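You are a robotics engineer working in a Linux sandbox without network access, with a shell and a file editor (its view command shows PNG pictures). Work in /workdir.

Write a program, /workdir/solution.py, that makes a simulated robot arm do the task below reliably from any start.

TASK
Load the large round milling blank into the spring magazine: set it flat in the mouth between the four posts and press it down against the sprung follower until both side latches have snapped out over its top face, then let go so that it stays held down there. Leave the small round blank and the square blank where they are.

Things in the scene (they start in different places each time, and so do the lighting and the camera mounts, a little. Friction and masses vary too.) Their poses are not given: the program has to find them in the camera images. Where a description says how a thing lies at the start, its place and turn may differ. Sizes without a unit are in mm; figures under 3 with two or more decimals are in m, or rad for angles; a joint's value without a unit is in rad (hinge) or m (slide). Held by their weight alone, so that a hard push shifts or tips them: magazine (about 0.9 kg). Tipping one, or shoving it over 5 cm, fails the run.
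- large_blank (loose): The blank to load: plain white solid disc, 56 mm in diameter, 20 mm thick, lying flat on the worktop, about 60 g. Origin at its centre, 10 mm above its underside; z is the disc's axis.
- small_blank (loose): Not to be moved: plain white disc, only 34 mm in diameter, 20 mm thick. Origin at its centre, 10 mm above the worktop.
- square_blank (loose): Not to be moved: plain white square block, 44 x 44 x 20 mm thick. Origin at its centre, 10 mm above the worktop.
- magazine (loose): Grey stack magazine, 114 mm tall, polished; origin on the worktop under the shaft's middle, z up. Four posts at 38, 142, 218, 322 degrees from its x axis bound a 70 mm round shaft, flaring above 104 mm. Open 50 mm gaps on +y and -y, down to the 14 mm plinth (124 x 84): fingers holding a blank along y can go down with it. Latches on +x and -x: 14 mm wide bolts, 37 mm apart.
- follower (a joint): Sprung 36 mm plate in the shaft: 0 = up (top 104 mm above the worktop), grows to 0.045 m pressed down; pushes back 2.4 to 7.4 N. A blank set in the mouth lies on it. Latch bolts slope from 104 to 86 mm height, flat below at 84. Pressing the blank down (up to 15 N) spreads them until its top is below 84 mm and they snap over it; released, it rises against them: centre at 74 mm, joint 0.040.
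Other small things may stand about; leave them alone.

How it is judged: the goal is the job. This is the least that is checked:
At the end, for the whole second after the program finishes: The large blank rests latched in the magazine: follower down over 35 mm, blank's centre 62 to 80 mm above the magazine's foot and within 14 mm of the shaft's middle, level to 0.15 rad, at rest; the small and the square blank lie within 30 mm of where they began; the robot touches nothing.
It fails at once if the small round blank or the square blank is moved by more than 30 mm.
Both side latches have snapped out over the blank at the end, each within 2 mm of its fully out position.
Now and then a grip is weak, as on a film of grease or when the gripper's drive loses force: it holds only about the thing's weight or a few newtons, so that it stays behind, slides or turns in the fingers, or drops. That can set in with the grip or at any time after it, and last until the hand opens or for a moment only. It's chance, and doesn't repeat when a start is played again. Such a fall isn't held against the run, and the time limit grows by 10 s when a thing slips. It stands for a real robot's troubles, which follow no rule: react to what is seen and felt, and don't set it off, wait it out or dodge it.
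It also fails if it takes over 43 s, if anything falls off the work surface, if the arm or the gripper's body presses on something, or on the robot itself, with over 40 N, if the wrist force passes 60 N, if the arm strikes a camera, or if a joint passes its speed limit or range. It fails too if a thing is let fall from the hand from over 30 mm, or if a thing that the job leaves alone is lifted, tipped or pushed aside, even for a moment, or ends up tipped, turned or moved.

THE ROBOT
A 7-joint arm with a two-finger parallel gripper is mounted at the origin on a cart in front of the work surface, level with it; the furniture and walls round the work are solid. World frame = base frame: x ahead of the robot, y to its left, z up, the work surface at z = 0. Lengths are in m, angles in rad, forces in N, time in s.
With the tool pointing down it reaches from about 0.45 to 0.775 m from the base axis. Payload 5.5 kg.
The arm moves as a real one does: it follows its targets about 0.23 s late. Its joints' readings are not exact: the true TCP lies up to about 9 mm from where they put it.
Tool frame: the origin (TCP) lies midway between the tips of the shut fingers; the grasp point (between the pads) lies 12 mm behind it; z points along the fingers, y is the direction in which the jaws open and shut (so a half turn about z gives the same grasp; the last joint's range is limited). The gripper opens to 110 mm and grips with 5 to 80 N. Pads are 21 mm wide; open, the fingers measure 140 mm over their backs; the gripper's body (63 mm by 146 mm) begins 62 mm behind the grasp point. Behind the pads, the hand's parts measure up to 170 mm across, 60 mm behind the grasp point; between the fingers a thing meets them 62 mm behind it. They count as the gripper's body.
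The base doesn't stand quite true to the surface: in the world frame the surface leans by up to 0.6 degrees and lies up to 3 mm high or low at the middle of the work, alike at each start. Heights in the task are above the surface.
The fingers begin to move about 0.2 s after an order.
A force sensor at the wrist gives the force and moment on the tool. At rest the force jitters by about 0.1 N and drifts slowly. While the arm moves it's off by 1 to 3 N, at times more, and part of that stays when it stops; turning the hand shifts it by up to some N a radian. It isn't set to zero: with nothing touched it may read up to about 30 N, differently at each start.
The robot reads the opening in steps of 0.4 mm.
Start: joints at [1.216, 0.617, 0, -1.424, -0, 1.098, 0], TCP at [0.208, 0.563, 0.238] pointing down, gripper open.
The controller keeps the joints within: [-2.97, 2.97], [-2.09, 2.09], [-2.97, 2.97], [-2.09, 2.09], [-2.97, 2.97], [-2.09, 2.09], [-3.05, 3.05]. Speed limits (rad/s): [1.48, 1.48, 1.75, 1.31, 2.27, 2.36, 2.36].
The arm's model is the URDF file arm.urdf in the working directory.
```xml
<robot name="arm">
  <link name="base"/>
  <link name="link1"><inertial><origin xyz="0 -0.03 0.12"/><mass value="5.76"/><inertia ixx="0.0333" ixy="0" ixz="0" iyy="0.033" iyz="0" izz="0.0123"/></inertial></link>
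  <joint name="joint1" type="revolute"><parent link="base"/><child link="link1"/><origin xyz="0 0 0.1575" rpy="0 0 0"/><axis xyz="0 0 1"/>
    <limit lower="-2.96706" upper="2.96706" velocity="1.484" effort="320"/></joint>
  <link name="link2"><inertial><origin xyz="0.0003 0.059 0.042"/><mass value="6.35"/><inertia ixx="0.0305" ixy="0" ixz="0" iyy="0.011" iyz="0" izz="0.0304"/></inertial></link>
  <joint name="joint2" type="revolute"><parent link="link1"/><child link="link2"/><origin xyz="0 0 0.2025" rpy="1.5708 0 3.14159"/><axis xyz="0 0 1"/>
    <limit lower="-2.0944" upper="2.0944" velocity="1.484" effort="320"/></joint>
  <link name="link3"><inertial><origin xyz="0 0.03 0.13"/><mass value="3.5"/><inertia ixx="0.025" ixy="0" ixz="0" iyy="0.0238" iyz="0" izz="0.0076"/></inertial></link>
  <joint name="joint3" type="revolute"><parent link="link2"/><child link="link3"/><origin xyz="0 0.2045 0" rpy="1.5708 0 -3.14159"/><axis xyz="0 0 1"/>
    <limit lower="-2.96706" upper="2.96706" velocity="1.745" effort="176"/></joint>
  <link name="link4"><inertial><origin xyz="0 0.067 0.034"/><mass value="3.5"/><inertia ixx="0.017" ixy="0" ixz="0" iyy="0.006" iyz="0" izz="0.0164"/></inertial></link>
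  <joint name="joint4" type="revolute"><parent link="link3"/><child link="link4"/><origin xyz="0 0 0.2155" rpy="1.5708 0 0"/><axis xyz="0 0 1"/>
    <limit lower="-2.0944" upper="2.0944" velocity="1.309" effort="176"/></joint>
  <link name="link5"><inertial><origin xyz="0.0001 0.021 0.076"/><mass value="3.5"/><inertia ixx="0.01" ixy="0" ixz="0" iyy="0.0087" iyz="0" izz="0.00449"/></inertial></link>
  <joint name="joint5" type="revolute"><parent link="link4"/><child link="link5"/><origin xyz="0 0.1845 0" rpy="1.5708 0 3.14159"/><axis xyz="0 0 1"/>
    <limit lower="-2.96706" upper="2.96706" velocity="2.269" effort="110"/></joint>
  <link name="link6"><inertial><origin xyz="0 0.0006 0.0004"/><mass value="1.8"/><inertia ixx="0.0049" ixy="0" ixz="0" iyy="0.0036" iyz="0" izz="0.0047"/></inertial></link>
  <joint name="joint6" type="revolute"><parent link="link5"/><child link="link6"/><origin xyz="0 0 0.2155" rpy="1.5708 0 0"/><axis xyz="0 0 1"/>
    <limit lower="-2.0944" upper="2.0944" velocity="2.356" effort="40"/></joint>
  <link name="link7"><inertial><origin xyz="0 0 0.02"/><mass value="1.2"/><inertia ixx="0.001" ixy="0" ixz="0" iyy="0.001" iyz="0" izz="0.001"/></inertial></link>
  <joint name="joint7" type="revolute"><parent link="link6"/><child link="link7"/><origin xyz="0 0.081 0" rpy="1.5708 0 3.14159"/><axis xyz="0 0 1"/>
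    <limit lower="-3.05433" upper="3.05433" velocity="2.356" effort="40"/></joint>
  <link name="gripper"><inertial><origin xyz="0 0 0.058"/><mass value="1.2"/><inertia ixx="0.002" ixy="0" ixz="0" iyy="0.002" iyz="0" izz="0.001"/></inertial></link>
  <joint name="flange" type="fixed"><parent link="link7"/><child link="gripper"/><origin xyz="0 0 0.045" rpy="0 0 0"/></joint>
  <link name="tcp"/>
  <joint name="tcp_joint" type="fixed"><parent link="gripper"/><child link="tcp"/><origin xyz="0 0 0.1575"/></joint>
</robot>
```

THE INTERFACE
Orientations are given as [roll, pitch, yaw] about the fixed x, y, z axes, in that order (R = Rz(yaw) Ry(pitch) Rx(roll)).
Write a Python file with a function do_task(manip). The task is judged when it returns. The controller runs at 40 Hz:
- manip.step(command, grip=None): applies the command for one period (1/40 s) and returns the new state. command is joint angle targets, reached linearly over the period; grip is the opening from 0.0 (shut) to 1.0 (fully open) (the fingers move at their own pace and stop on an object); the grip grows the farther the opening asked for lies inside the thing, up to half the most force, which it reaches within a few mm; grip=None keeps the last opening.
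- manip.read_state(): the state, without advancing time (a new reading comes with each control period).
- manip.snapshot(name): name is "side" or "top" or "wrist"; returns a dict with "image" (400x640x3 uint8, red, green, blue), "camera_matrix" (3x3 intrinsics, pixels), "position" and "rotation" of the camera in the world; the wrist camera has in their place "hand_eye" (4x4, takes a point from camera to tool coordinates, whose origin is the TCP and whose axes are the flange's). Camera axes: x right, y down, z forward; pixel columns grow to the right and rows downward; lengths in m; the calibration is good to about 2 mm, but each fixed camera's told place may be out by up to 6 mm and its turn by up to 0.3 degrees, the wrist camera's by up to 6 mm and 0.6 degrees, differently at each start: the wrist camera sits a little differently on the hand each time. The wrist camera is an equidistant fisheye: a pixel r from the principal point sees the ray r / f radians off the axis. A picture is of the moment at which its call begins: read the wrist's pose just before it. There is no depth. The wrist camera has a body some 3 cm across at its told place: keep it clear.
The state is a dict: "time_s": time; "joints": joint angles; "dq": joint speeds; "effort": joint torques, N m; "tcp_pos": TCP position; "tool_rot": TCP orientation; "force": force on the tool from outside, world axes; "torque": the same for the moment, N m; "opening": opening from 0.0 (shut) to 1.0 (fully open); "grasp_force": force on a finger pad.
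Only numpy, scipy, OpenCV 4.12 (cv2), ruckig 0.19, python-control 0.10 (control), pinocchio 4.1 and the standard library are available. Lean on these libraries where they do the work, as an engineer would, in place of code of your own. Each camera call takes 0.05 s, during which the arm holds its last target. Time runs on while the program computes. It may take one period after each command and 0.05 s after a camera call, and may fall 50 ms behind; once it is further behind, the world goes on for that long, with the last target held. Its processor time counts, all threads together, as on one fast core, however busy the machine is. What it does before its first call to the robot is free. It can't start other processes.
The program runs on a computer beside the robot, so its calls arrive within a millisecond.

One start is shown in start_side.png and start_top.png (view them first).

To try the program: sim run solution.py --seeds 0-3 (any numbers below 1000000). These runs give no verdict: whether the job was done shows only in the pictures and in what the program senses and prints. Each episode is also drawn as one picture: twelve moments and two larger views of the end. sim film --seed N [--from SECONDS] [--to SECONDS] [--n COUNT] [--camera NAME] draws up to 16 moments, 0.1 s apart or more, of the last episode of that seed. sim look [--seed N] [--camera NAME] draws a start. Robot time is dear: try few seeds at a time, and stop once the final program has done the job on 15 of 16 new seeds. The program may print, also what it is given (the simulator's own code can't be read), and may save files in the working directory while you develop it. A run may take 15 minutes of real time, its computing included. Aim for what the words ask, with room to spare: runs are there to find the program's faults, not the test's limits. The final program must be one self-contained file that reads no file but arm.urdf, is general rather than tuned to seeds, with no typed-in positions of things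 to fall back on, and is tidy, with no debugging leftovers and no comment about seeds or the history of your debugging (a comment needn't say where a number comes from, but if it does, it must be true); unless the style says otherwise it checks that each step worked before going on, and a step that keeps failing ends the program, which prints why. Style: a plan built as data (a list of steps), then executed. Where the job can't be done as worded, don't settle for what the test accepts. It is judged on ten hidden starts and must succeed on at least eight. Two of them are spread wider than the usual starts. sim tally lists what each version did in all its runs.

View /workdir/start_side.png

View /workdir/start_top.png

```bash
cd /workdir; ls -la; sim --help; nproc; python3 -V
```

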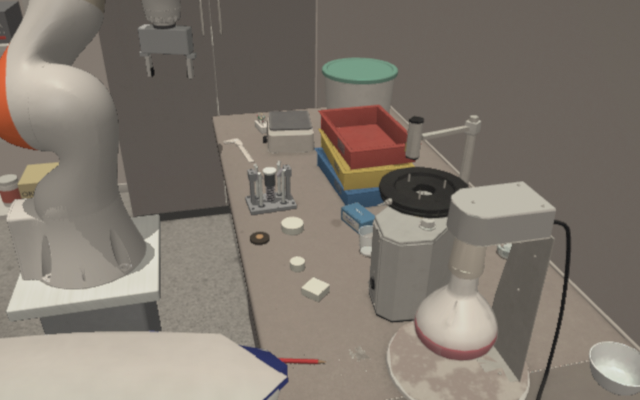

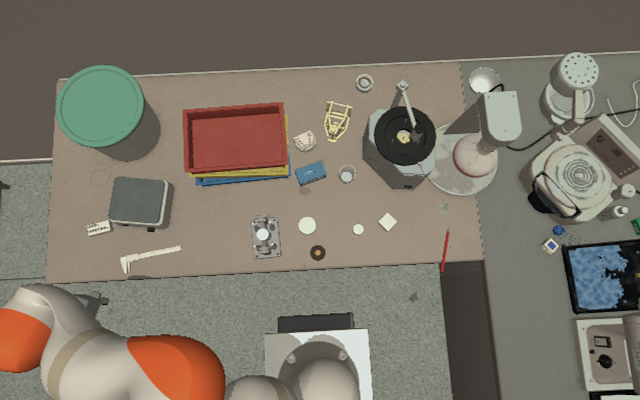

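```text
total 616
drwxr-xr-x  3 agent agent   4096 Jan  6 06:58 .
drwxr-xr-x 23 root  root    4096 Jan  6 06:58 ..
-rw-r--r--  1 agent agent   3287 Jan  1  1970 arm.urdf
drwxr-xr-x  2 agent agent   4096 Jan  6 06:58 pics
-rw-r--r--  1 agent agent 258539 Jan  1  1970 start_side.png
-rw-r--r--  1 agent agent 349676 Jan  1  1970 start_top.png
usage: sim [-h] {run,look,film,tally} ...

positional arguments:
  {run,look,film,tally}

options:
  -h, --help            show this help message and exit
4
Python 3.13.15
```

```bash
cd /workdir; sim run --help; sim look --help; sim film --help; for s in 1 2 3 4 5 6; do sim look --seed $s --camera top; done; sim look --seed 1 --camera wrist; ls pics
```

```text
usage: sim run [-h] [--seeds SEEDS] [--film] program

positional arguments:
  program

options:
  -h, --help     show this help message and exit
  --seeds SEEDS
  --film
usage: sim look [-h] [--seed SEED] [--camera CAMERA]

options:
  -h, --help       show this help message and exit
  --seed SEED
  --camera CAMERA
usage: sim film [-h] [--seed SEED] [--from START] [--to STOP] [--n N]
                [--camera CAMERA]

options:
  -h, --help       show this help message and exit
  --seed SEED
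  --from START
  --to STOP
  --n N
  --camera CAMERA
picture: /workdir/pics/look_1.png
picture: /workdir/pics/look_2.png
picture: /workdir/pics/look_3.png
picture: /workdir/pics/look_4.png
picture: /workdir/pics/look_5.png
picture: /workdir/pics/look_6.png
picture: /workdir/pics/look_7.png
look_1.png
look_2.png
look_3.png
look_4.png
look_5.png
look_6.png
look_7.png
```

```bash
cd /workdir; python3 -c "
import cv2,numpy as np
im=[cv2.imread(f'pics/look_{i}.png') for i in range(1,7)]
print(im[0].shape)
cv2.imwrite('m.png',np.vstack([np.hstack(im[i:i+2]) for i in (0,2,4)]))"
```

View /workdir/m.png

View /workdir/pics/look_7.png

```text
(400, 640, 3)
```

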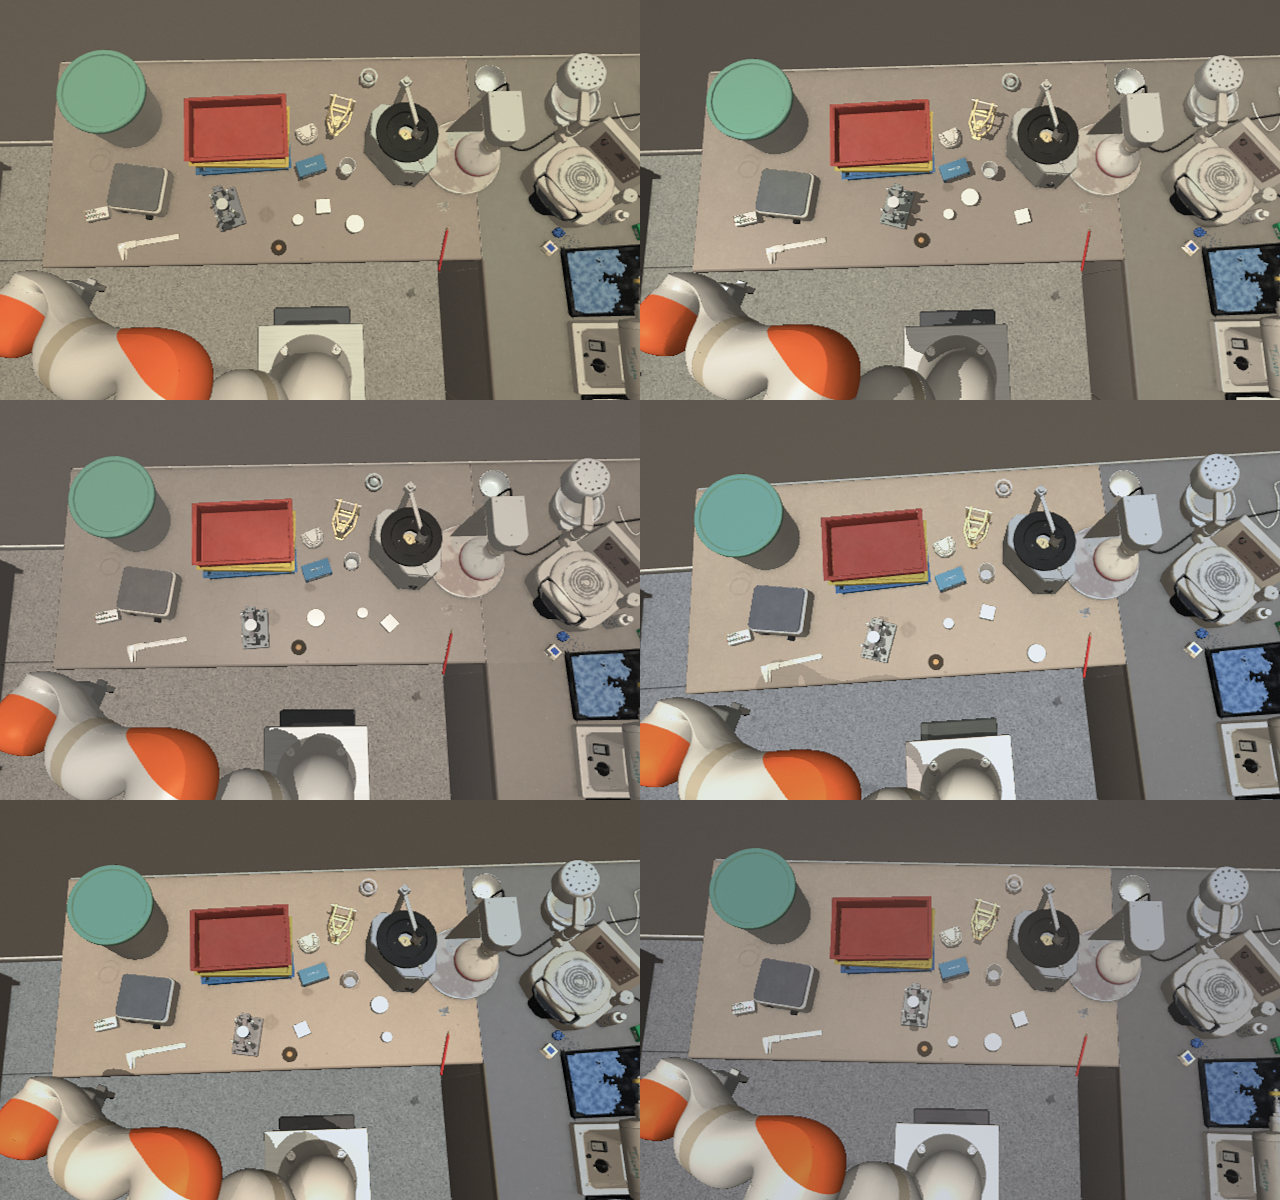

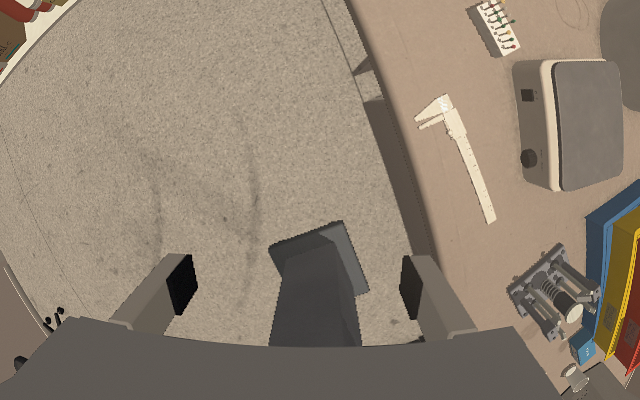

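```bash
cd /workdir; mkdir -p dev; cat > dev/p0.py <<'E'
import pickle, numpy as np
def do_task(m):
    np.set_printoptions(precision=4,suppress=True)
    s=m.read_state(); print(s)
    d={}
    for n in ("side","top","wrist"):
        d[n]=m.snapshot(n); print(n,{k:v for k,v in d[n].items() if k!="image"})
    d['s']=s
    pickle.dump(d,open('/workdir/dev/p0.pkl','wb'))
E
sim run dev/p0.py --seeds 1; ls dev pics
```

```text
seed 1: ran (1.45 s)
  peaks (forces smoothed over 0.04 s; joint_speed as a share of its limit): {'wrist_N': 0.03, 'joint_speed': 0.0}
  printed:
    {'time_s': 0.0, 'joints': array([ 1.216 ,  0.6173,  0.    , -1.4244,  0.    ,  1.0983, -0.    ]), 'dq': array([-0.0016, -0.0004,  0.0022,  0.0013,  0.0011,  0.002 ,  0.0009]), 'effort': array([ -0.3816, -60.2821,  -0.7023,  24.7807,  -0.6019,   0.0244,
             0.0568]), 'tcp_pos': array([0.2084, 0.5627, 0.2375]), 'tool_rot': array([ 3.1416,  0.0016, -1.9256]), 'force': array([  1.9752, -12.1814,  -5.5788]), 'torque': array([ 0.0136, -0.0723,  0.1526]), 'grasp_force': 0.0, 'opening': 0.9997013574660633}
    side {'camera_matrix': array([[545.1048,   0.    , 311.1732],
           [  0.    , 545.1048, 204.0077],
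           [  0.    ,   0.    ,   1.    ]]), 'position': array([ 0.2591, -1.1241,  0.7659]), 'rotation': array([-2.1241,  0.0153, -0.2499])}
    top {'camera_matrix': array([[466.4442,   0.    , 317.0752],
           [  0.    , 466.4442, 201.7318],
           [  0.    ,   0.    ,   1.    ]]), 'position': array([ 0.2694, -0.0103,  1.4664]), 'rotation': array([-2.9692, -0.0039, -1.5898])}
    wrist {'camera_matrix': array([[309.7069,   0.    , 323.1346],
           [  0.    , 309.7069, 203.5652],
           [  0.    ,   0.    ,   1.    ]]), 'hand_eye': array([[ 0.0005,  0.9499,  0.3127, -0.0803],
           [-1.    ,  0.    ,  0.0016, -0.0108],
           [ 0.0015, -0.3127,  0.9499, -0.1384],
           [ 0.    ,  0.    ,  0.    ,  1.    ]])}
1 run
dev:
p0.pkl
p0.py

pics:
look_1.png
look_2.png
look_3.png
look_4.png
look_5.png
look_6.png
look_7.png
```

```bash
cd /workdir; cat > dev/v0.py <<'E'
import pickle,cv2,numpy as np
from scipy.spatial.transform import Rotation as Ro
d=pickle.load(open('dev/p0.pkl','rb'))
def rect(c,z):
    xs=np.arange(1.0,0.35,-0.001); ys=np.arange(0.6,-0.6,-0.001)
    X,Y=np.meshgrid(xs,ys,indexing='ij'); P=np.stack([X,Y,X*0+z],-1)
    R=Ro.from_euler('xyz',c['rotation']).as_matrix(); p=(P-c['position'])@R
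    K=c['camera_matrix']; u=p[...,0]/p[...,2]*K[0,0]+K[0,2]; v=p[...,1]/p[...,2]*K[1,1]+K[1,2]
    im=cv2.remap(c['image'],u.astype('f'),v.astype('f'),cv2.INTER_CUBIC)[...,::-1].copy()
    for x in np.arange(.4,1,.1): cv2.putText(im,'%.1f'%x,(0,int((1-x)*1000)),0,.4,(0,255,0)); im[int((1-x)*1000),::8]=(0,255,0)
    for y in np.arange(-.5,.6,.1): cv2.putText(im,'%.1f'%y,(int((.6-y)*1000),10),0,.4,(0,255,0)); im[::8,int((.6-y)*1000)]=(0,255,0)
    return im
cv2.imwrite('m.png',np.vstack([rect(d['top'],0),cv2.resize(d['side']['image'][...,::-1],(1200,750),interpolation=cv2.INTER_CUBIC)]))
E
python3 dev/v0.py
```

View /workdir/m.png

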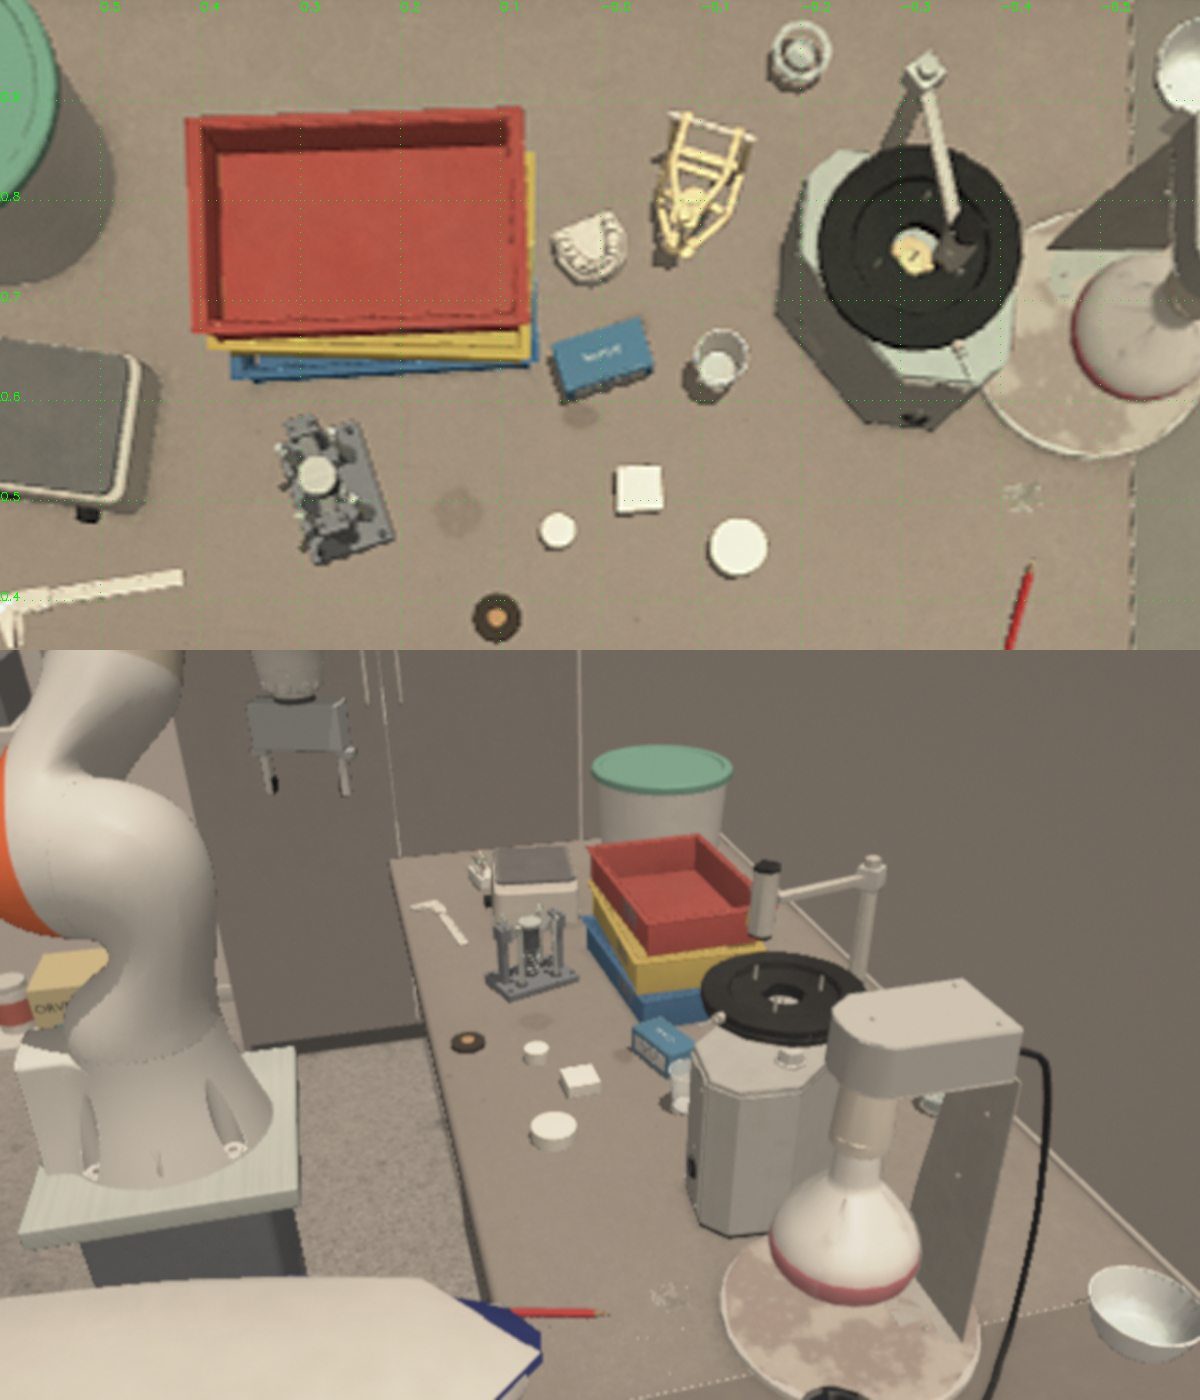

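```bash
cd /workdir; mkdir -p dev/top; time (for s in $(seq 0 59); do f=$(sim look --seed $s --camera top | sed 's/picture: //'); mv $f dev/top/$s.png; done); python3 -c "
import cv2,numpy as np
im=[cv2.imread(f'dev/top/{i}.png')[130:300,180:470].copy() for i in range(60)]
for i,m in enumerate(im): cv2.putText(m,str(i),(2,165),0,.5,(0,255,0))
cv2.imwrite('m.png',np.vstack([np.hstack(im[i:i+6]) for i in range(0,60,6)]))"
```

View /workdir/m.png

```text

real	4m24.235s
user	0m2.315s
sys	0m0.898s
```

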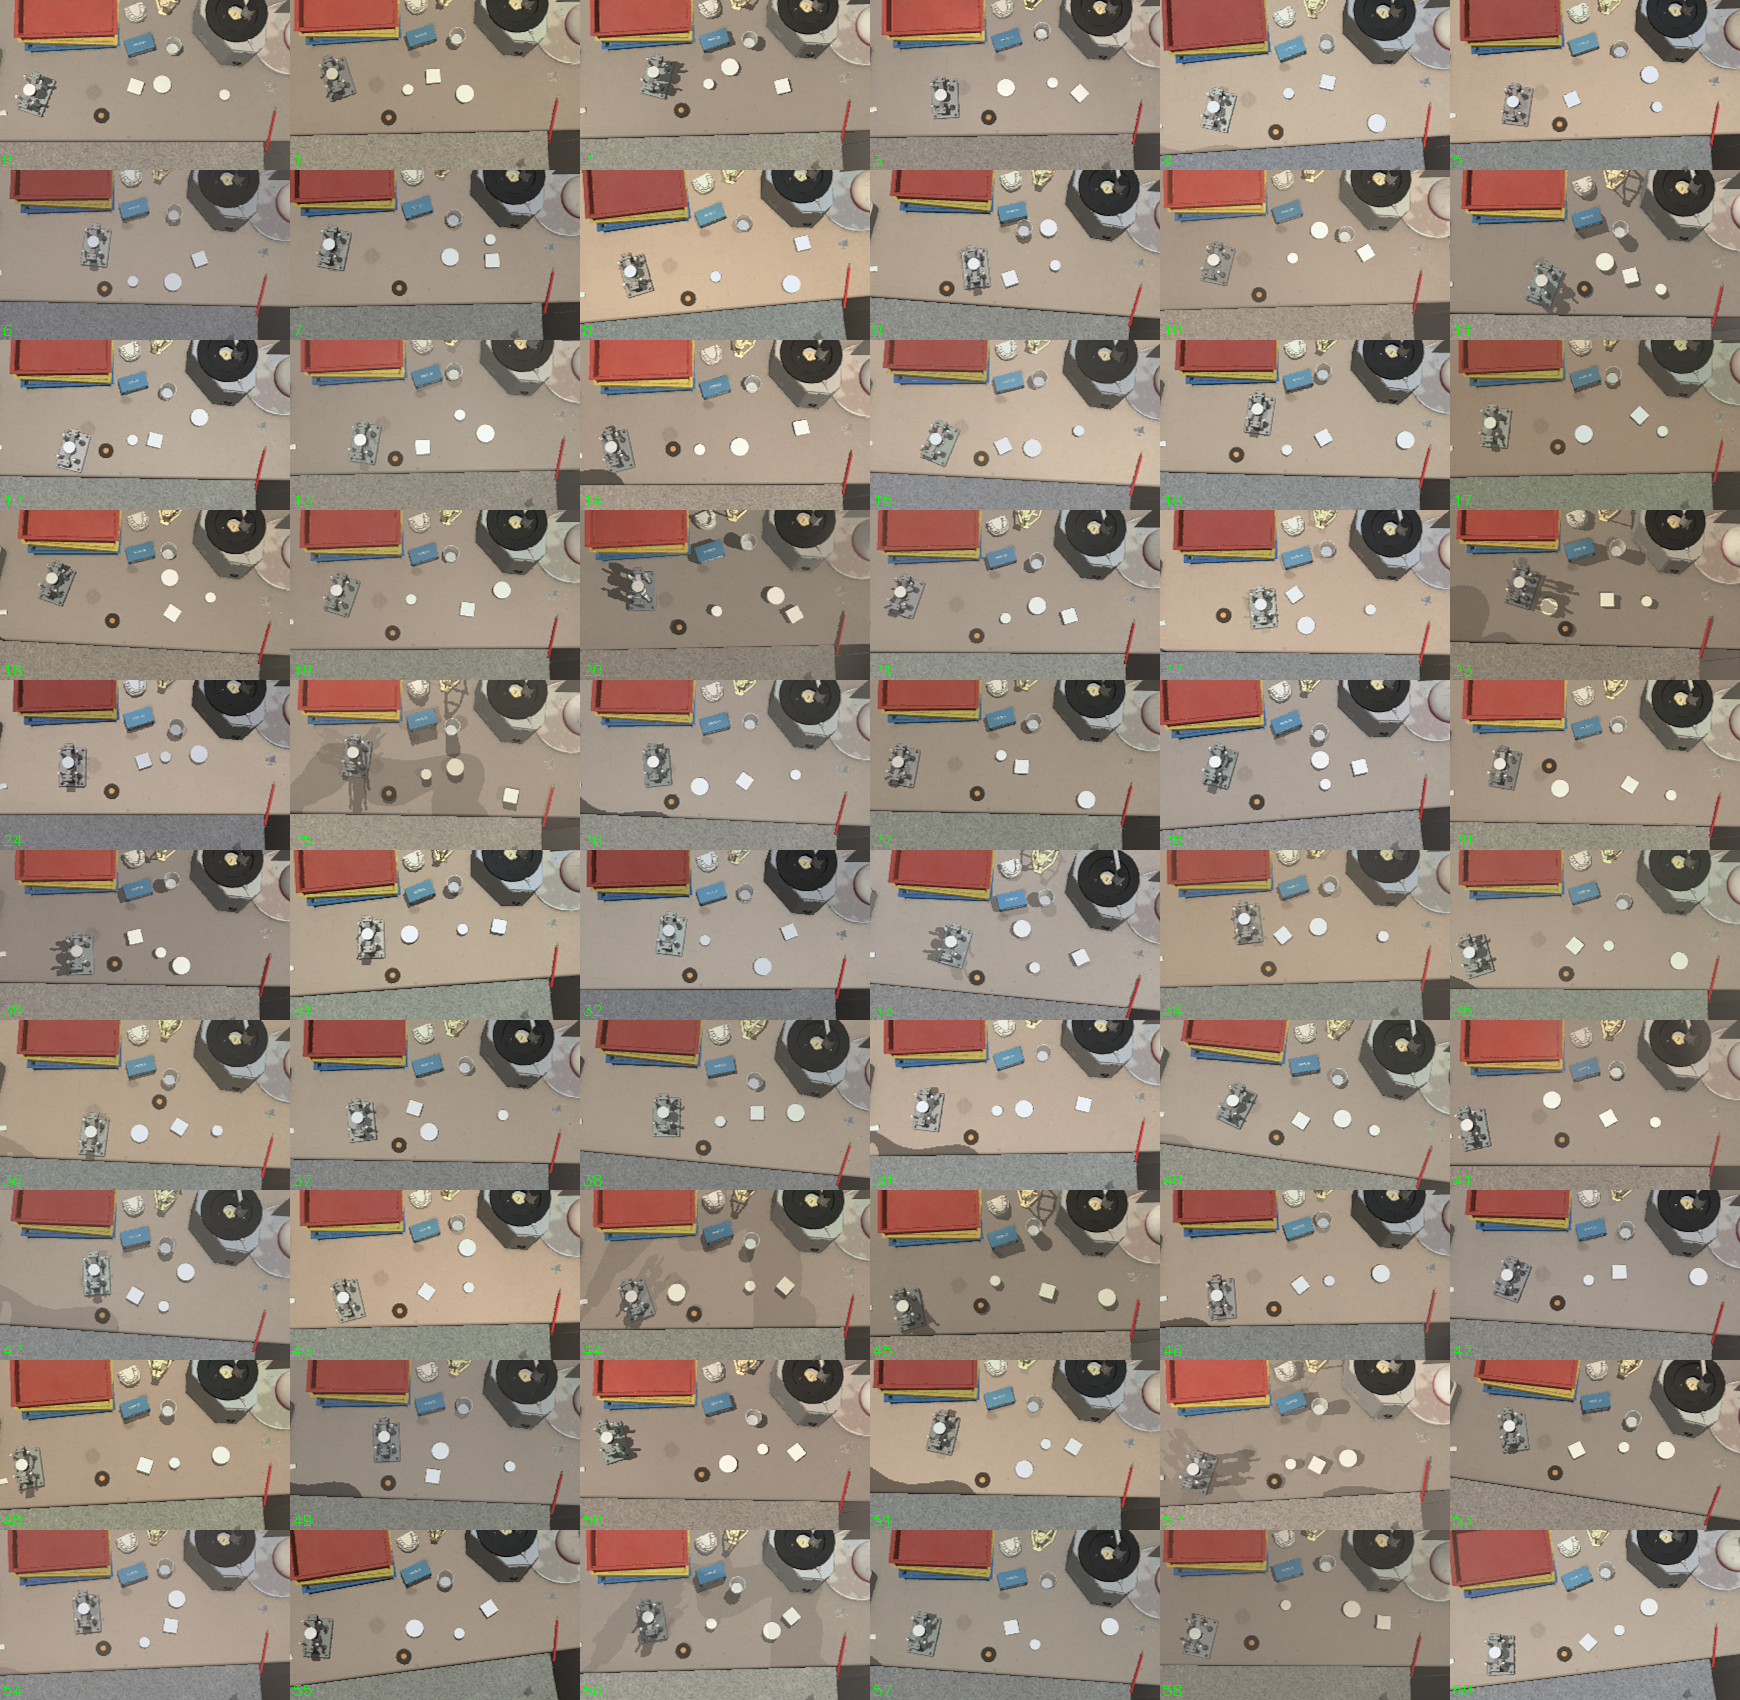

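```bash
cd /workdir; cat > dev/reg.py <<'E'
# approximate camera poses for the still pictures, by registering them to the calibrated one
import pickle,cv2,numpy as np
from scipy.spatial.transform import Rotation as Ro
d=pickle.load(open('dev/p0.pkl','rb'))['top']
K=d['camera_matrix'];R=Ro.from_euler('xyz',d['rotation']).as_matrix();t=d['position']
sift=cv2.SIFT_create(contrastThreshold=0.01)
g=lambda im:cv2.resize(cv2.cvtColor(im,cv2.COLOR_RGB2GRAY),None,fx=2,fy=2)
mask=np.zeros((800,1280),np.uint8);mask[100:540,80:1280]=255
k0,d0=sift.detectAndCompute(g(d['image']),mask)
out={}
for s in range(60):
    im=cv2.imread(f'dev/top/{s}.png')[...,::-1].copy()
    k,de=sift.detectAndCompute(g(im),None)
    m=[a for a,b in cv2.BFMatcher().knnMatch(d0,de,2) if a.distance<.8*b.distance]
    p0=np.array([k0[a.queryIdx].pt for a in m])/2;p1=np.array([k[a.trainIdx].pt for a in m])/2
    H,inl=cv2.findHomography(p1,p0,cv2.RANSAC,1.5)
    out[s]=dict(d,image=cv2.warpPerspective(im,H,(640,400),flags=cv2.INTER_CUBIC)); print(s,inl.sum(),end='; ')
pickle.dump(out,open('dev/tops.pkl','wb'))
E
python3 dev/reg.py
cat > dev/t1.py <<'E'
import pickle,cv2,numpy as np,time
from scipy.spatial.transform import Rotation as Ro
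from scipy.ndimage import maximum_filter
T=pickle.load(open('dev/tops.pkl','rb'))
C=0.002
def rect(c,z):
    xs=np.arange(0.28,0.80,C); ys=np.arange(-0.5,0.55,C)
    X,Y=np.meshgrid(xs,ys,indexing='ij'); P=np.stack([X,Y,X*0+z],-1)
    R=Ro.from_euler('xyz',c['rotation']).as_matrix(); p=(P-c['position'])@R
    K=c['camera_matrix']; u=p[...,0]/p[...,2]*K[0,0]+K[0,2]; v=p[...,1]/p[...,2]*K[1,1]+K[1,2]
    return cv2.remap(c['image'],u.astype('f'),v.astype('f'),cv2.INTER_LINEAR),P
def shift(L,d): return cv2.warpAffine(L,np.float32([[1,0,-d[1]/C],[0,1,-d[0]/C]]),L.shape[::-1],borderMode=cv2.BORDER_REPLICATE)
def disc(im,r):
    L=np.log(im.astype('f').mean(2)+10)
    A=np.linspace(0,2*np.pi,24,endpoint=False); D=np.c_[np.cos(A),np.sin(A)]
    st=np.array([shift(L,d*(r-.004))-shift(L,d*(r+.004)) for d in D])
    inner=np.array([shift(L,d*(r-.004))-shift(L,d*(r-.010)) for d in D])
    return np.clip(st/0.12,-1,1).mean(0)-0.5*np.clip(np.abs(inner)/0.24,0,1).mean(0),L
def peaks(S,P,n=3):
    i=np.argwhere(S==maximum_filter(S,15)); i=sorted(i,key=lambda a:-S[tuple(a)])[:n]
    return [(np.round(P[tuple(a)][:2],3).tolist(),round(float(S[tuple(a)]),2)) for a in i]
for s,c in T.items():
    t=time.time()
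    im,P=rect(c,.02); S,L=disc(im,.028); a=peaks(S,P,2)
    im,P=rect(c,.104); S,L=disc(im,.018)
    G=np.hypot(cv2.Sobel(L,-1,1,0),cv2.Sobel(L,-1,0,1))/8
    yy,xx=np.mgrid[-25:26,-25:26]*C; k=((np.hypot(xx,yy)>.026)&(np.hypot(xx,yy)<.046)).astype('f')
    busy=cv2.filter2D(np.clip(G/.05,0,1),-1,k/k.sum())
    print(s,a,peaks(S+busy,P,3),round(time.time()-t,2))
E
python3 dev/t1.py
```

```text
0 537; 1 2076; 2 420; 3 595; 4 479; 5 397; 6 432; 7 578; 8 417; 9 465; 10 605; 11 402; 12 597; 13 583; 14 453; 15 410; 16 501; 17 674; 18 356; 19 561; 20 323; 21 624; 22 447; 23 288; 24 423; 25 468; 26 463; 27 590; 28 528; 29 606; 30 474; 31 430; 32 445; 33 459; 34 568; 35 538; 36 440; 37 544; 38 355; 39 396; 40 409; 41 536; 42 408; 43 518; 44 683; 45 422; 46 407; 47 506; 48 631; 49 457; 50 379; 51 422; 52 331; 53 533; 54 502; 55 450; 56 639; 57 452; 58 549; 59 485; 0 [([0.51, -0.072], 0.96), ([0.742, 0.014], 0.65)] [([0.48, 0.322], 1.63), ([0.718, -0.294], 1.38), ([0.798, -0.106], 1.23)] 0.51
1 [([0.452, -0.136], 0.97), ([0.752, 0.002], 0.68)] [([0.508, 0.262], 1.67), ([0.758, -0.082], 1.5), ([0.718, -0.294], 1.37)] 0.25
2 [([0.546, -0.05], 0.97), ([0.746, 0.014], 0.73)] [([0.522, 0.184], 1.66), ([0.718, -0.292], 1.39), ([0.724, 0.002], 1.32)] 0.2
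3 [([0.484, 0.004], 0.97), ([0.742, 0.014], 0.62)] [([0.452, 0.198], 1.65), ([0.716, -0.29], 1.34), ([0.706, -0.334], 1.25)] 0.21
4 [([0.384, -0.254], 0.98), ([0.742, 0.012], 0.6)] [([0.458, 0.234], 1.69), ([0.76, -0.084], 1.37), ([0.778, -0.096], 1.35)] 0.21
5 [([0.53, -0.216], 0.96), ([0.738, 0.006], 0.59)] [([0.448, 0.206], 1.66), ([0.718, -0.294], 1.35), ([0.72, 0.012], 1.28)] 0.21
6 [([0.402, -0.13], 0.97), ([0.74, 0.01], 0.55)] [([0.512, 0.118], 1.68), ([0.76, -0.082], 1.37), ([0.718, -0.288], 1.24)] 0.21
7 [([0.478, -0.102], 0.96), ([0.744, 0.014], 0.67)] [([0.51, 0.258], 1.69), ([0.492, 0.22], 1.4), ([0.716, -0.296], 1.35)] 0.22
8 [([0.392, -0.238], 0.97), ([0.742, 0.008], 0.62)] [([0.466, 0.25], 1.75), ([0.718, -0.292], 1.36), ([0.754, -0.088], 1.33)] 0.23
9 [([0.594, -0.124], 0.96), ([0.684, 0.036], 0.57)] [([0.448, 0.102], 1.78), ([0.56, -0.04], 1.42), ([0.758, -0.084], 1.42)] 0.22
10 [([0.576, -0.104], 0.98), ([0.75, 0.0], 0.65)] [([0.476, 0.222], 1.56), ([0.718, -0.292], 1.38), ([0.752, -0.072], 1.34)] 0.21
11 [([0.5, -0.06], 0.96), ([0.742, 0.014], 0.67)] [([0.728, -0.14], 1.7), ([0.43, 0.128], 1.67), ([0.764, -0.082], 1.38)] 0.2
12 [([0.528, -0.218], 0.97), ([0.744, 0.014], 0.61)] [([0.416, 0.186], 1.64), ([0.758, -0.082], 1.36), ([0.718, -0.29], 1.34)] 0.21
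13 [([0.45, -0.18], 0.98), ([0.75, 0.002], 0.57)] [([0.428, 0.202], 1.64), ([0.62, -0.082], 1.29), ([0.716, -0.29], 1.28)] 0.21
14 [([0.444, -0.078], 0.98), ([0.648, -0.126], 0.61)] [([0.436, 0.304], 1.69), ([0.752, -0.08], 1.36), ([0.72, -0.292], 1.35)] 0.21
15 [([0.43, -0.088], 0.98), ([0.75, -0.002], 0.56)] [([0.432, 0.202], 1.63), ([0.754, -0.088], 1.27), ([0.72, 0.016], 1.24)] 0.2
16 [([0.452, -0.348], 0.98), ([0.75, 0.002], 0.72)] [([0.526, 0.118], 1.72), ([0.756, -0.086], 1.48), ([0.722, 0.014], 1.41)] 0.2
17 [([0.458, 0.004], 0.96), ([0.744, 0.014], 0.62)] [([0.484, 0.278], 1.64), ([0.614, -0.084], 1.34), ([0.756, -0.09], 1.33)] 0.24
18 [([0.558, -0.108], 0.95), ([0.738, 0.004], 0.6)] [([0.522, 0.248], 1.64), ([0.502, 0.21], 1.37), ([0.718, -0.292], 1.33)] 0.21
19 [([0.518, -0.254], 0.97), ([0.75, 0.002], 0.58)] [([0.506, 0.262], 1.59), ([0.72, -0.29], 1.33), ([0.71, -0.336], 1.32)] 0.23
20 [([0.49, -0.208], 0.97), ([0.672, -0.128], 0.7)] [([0.516, 0.22], 1.69), ([0.728, 0.022], 1.64), ([0.76, -0.086], 1.55)] 0.21
21 [([0.482, -0.118], 0.96), ([0.75, 0.0], 0.69)] [([0.508, 0.3], 1.65), ([0.486, 0.262], 1.45), ([0.724, 0.018], 1.37)] 0.21
22 [([0.418, -0.032], 0.98), ([0.746, 0.008], 0.61)] [([0.47, 0.106], 1.81), ([0.756, -0.086], 1.37), ([0.716, -0.292], 1.35)] 0.22
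23 [([0.652, -0.122], 0.82), ([0.446, 0.092], 0.75)] [([0.51, 0.176], 1.71), ([0.718, -0.294], 1.42), ([0.724, 0.002], 1.36)] 0.23
24 [([0.522, -0.192], 0.98), ([0.752, 0.0], 0.64)] [([0.482, 0.208], 1.68), ([0.758, -0.09], 1.52), ([0.718, -0.292], 1.36)] 0.21
25 [([0.486, -0.112], 0.96), ([0.752, 0.002], 0.77)] [([0.512, 0.202], 1.74), ([0.694, -0.102], 1.53), ([0.76, -0.082], 1.52)] 0.21
26 [([0.432, 0.036], 0.97), ([0.742, 0.004], 0.61)] [([0.49, 0.178], 1.7), ([0.718, -0.288], 1.27), ([0.758, -0.084], 1.27)] 0.22
27 [([0.38, -0.28], 0.95), ([0.75, 0.0], 0.65)] [([0.474, 0.304], 1.68), ([0.46, 0.264], 1.44), ([0.758, -0.084], 1.37)] 0.22
28 [([0.51, -0.1], 0.97), ([0.75, 0.0], 0.69)] [([0.514, 0.216], 1.7), ([0.76, -0.082], 1.52), ([0.72, 0.014], 1.33)] 0.24
29 [([0.442, 0.078], 0.96), ([0.75, 0.002], 0.58)] [([0.502, 0.256], 1.65), ([0.718, -0.29], 1.34), ([0.706, -0.336], 1.24)] 0.21
30 [([0.392, -0.144], 0.97), ([0.748, 0.002], 0.6)] [([0.424, 0.176], 1.64), ([0.722, 0.016], 1.53), ([0.758, -0.084], 1.46)] 0.22
31 [([0.506, 0.038], 0.97), ([0.754, 0.0], 0.67)] [([0.502, 0.16], 1.76), ([0.762, -0.082], 1.56), ([0.724, 0.014], 1.37)] 0.22
32 [([0.404, -0.164], 0.96), ([0.742, 0.01], 0.57)] [([0.504, 0.122], 1.68), ([0.718, -0.292], 1.38), ([0.708, -0.34], 1.32)] 0.22
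33 [([0.548, -0.044], 0.97), ([0.752, 0.0], 0.65)] [([0.474, 0.168], 1.68), ([0.76, -0.086], 1.53), ([0.722, 0.012], 1.47)] 0.24
34 [([0.508, -0.078], 0.97), ([0.744, 0.012], 0.6)] [([0.524, 0.148], 1.73), ([0.764, -0.082], 1.32), ([0.722, 0.014], 1.29)] 0.22
35 [([0.422, -0.302], 0.95), ([0.744, 0.014], 0.59)] [([0.434, 0.334], 1.62), ([0.798, -0.106], 1.35), ([0.756, -0.088], 1.32)] 0.22
36 [([0.422, -0.008], 0.97), ([0.744, 0.002], 0.6)] [([0.41, 0.136], 1.71), ([0.756, -0.086], 1.47), ([0.72, 0.014], 1.29)] 0.23
37 [([0.424, -0.012], 0.97), ([0.742, 0.012], 0.63)] [([0.454, 0.202], 1.72), ([0.716, -0.294], 1.38), ([0.798, -0.108], 1.33)] 0.23
38 [([0.512, -0.252], 0.95), ([0.742, 0.01], 0.6)] [([0.462, 0.15], 1.69), ([0.714, -0.29], 1.26), ([0.424, 0.138], 1.23)] 0.21
39 [([0.474, -0.052], 0.98), ([0.744, 0.01], 0.59)] [([0.474, 0.252], 1.65), ([0.718, -0.292], 1.35), ([0.758, -0.088], 1.35)] 0.22
40 [([0.482, -0.142], 0.95), ([0.738, 0.008], 0.65)] [([0.478, 0.196], 1.64), ([0.582, -0.108], 1.27), ([0.718, -0.29], 1.25)] 0.22
41 [([0.538, 0.102], 0.98), ([0.744, 0.014], 0.62)] [([0.446, 0.346], 1.67), ([0.776, -0.098], 1.44), ([0.754, -0.09], 1.31)] 0.22
42 [([0.534, -0.174], 0.96), ([0.742, 0.01], 0.62)] [([0.508, 0.11], 1.78), ([0.76, -0.084], 1.34), ([0.588, -0.098], 1.29)] 0.22
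43 [([0.578, -0.138], 0.97), ([0.746, 0.012], 0.58)] [([0.416, 0.24], 1.66), ([0.716, -0.294], 1.37), ([0.754, -0.08], 1.23)] 0.21
44 [([0.446, 0.132], 0.96), ([0.75, 0.0], 0.64)] [([0.426, 0.258], 1.73), ([0.76, -0.084], 1.55), ([0.722, 0.014], 1.42)] 0.21
45 [([0.434, -0.326], 0.97), ([0.676, -0.104], 0.66)] [([0.72, -0.142], 1.69), ([0.414, 0.298], 1.64), ([0.762, -0.082], 1.46)] 0.21
46 [([0.486, -0.258], 0.96), ([0.74, 0.006], 0.6)] [([0.416, 0.242], 1.69), ([0.712, -0.338], 1.38), ([0.752, -0.086], 1.36)] 0.21
47 [([0.506, -0.35], 0.95), ([0.738, 0.01], 0.66)] [([0.462, 0.236], 1.68), ([0.762, -0.084], 1.35), ([0.718, -0.292], 1.34)] 0.23
48 [([0.468, -0.27], 0.97), ([0.752, 0.002], 0.65)] [([0.458, 0.344], 1.69), ([0.756, -0.088], 1.56), ([0.722, 0.014], 1.42)] 0.21
49 [([0.486, -0.04], 0.94), ([0.742, 0.004], 0.67)] [([0.51, 0.13], 1.72), ([0.756, -0.082], 1.44), ([0.718, -0.292], 1.3)] 0.22
50 [([0.446, -0.042], 0.97), ([0.6, -0.118], 0.74)] [([0.51, 0.324], 1.68), ([0.716, -0.294], 1.39), ([0.476, 0.302], 1.32)] 0.59
51 [([0.416, -0.088], 0.95), ([0.742, 0.01], 0.6)] [([0.524, 0.168], 1.7), ([0.718, -0.292], 1.36), ([0.758, -0.084], 1.34)] 0.21
52 [([0.45, -0.172], 0.97), ([0.626, -0.092], 0.89)] [([0.434, 0.298], 1.69), ([0.754, -0.084], 1.52), ([0.718, -0.292], 1.4)] 0.22
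53 [([0.514, -0.246], 0.96), ([0.75, 0.0], 0.66)] [([0.504, 0.244], 1.69), ([0.756, -0.088], 1.49), ([0.722, 0.014], 1.34)] 0.21
54 [([0.552, -0.142], 0.96), ([0.744, 0.014], 0.68)] [([0.518, 0.148], 1.69), ([0.756, -0.09], 1.32), ([0.718, -0.292], 1.22)] 0.21
55 [([0.46, 0.024], 0.97), ([0.682, 0.034], 0.53)] [([0.474, 0.328], 1.66), ([0.754, -0.086], 1.42), ([0.72, -0.294], 1.35)] 0.21
56 [([0.448, -0.192], 0.96), ([0.606, -0.09], 0.78)] [([0.49, 0.188], 1.73), ([0.76, -0.084], 1.5), ([0.718, -0.292], 1.4)] 0.22
57 [([0.502, -0.322], 0.98), ([0.742, 0.012], 0.62)] [([0.438, 0.266], 1.66), ([0.752, -0.084], 1.48), ([0.718, -0.292], 1.35)] 0.22
58 [([0.512, -0.208], 0.95), ([0.666, -0.132], 0.69)] [([0.42, 0.27], 1.65), ([0.796, -0.074], 1.4), ([0.76, -0.084], 1.32)] 0.21
59 [([0.516, -0.222], 0.97), ([0.742, 0.014], 0.61)] [([0.422, 0.262], 1.67), ([0.756, -0.088], 1.39), ([0.718, -0.294], 1.36)] 0.21
```

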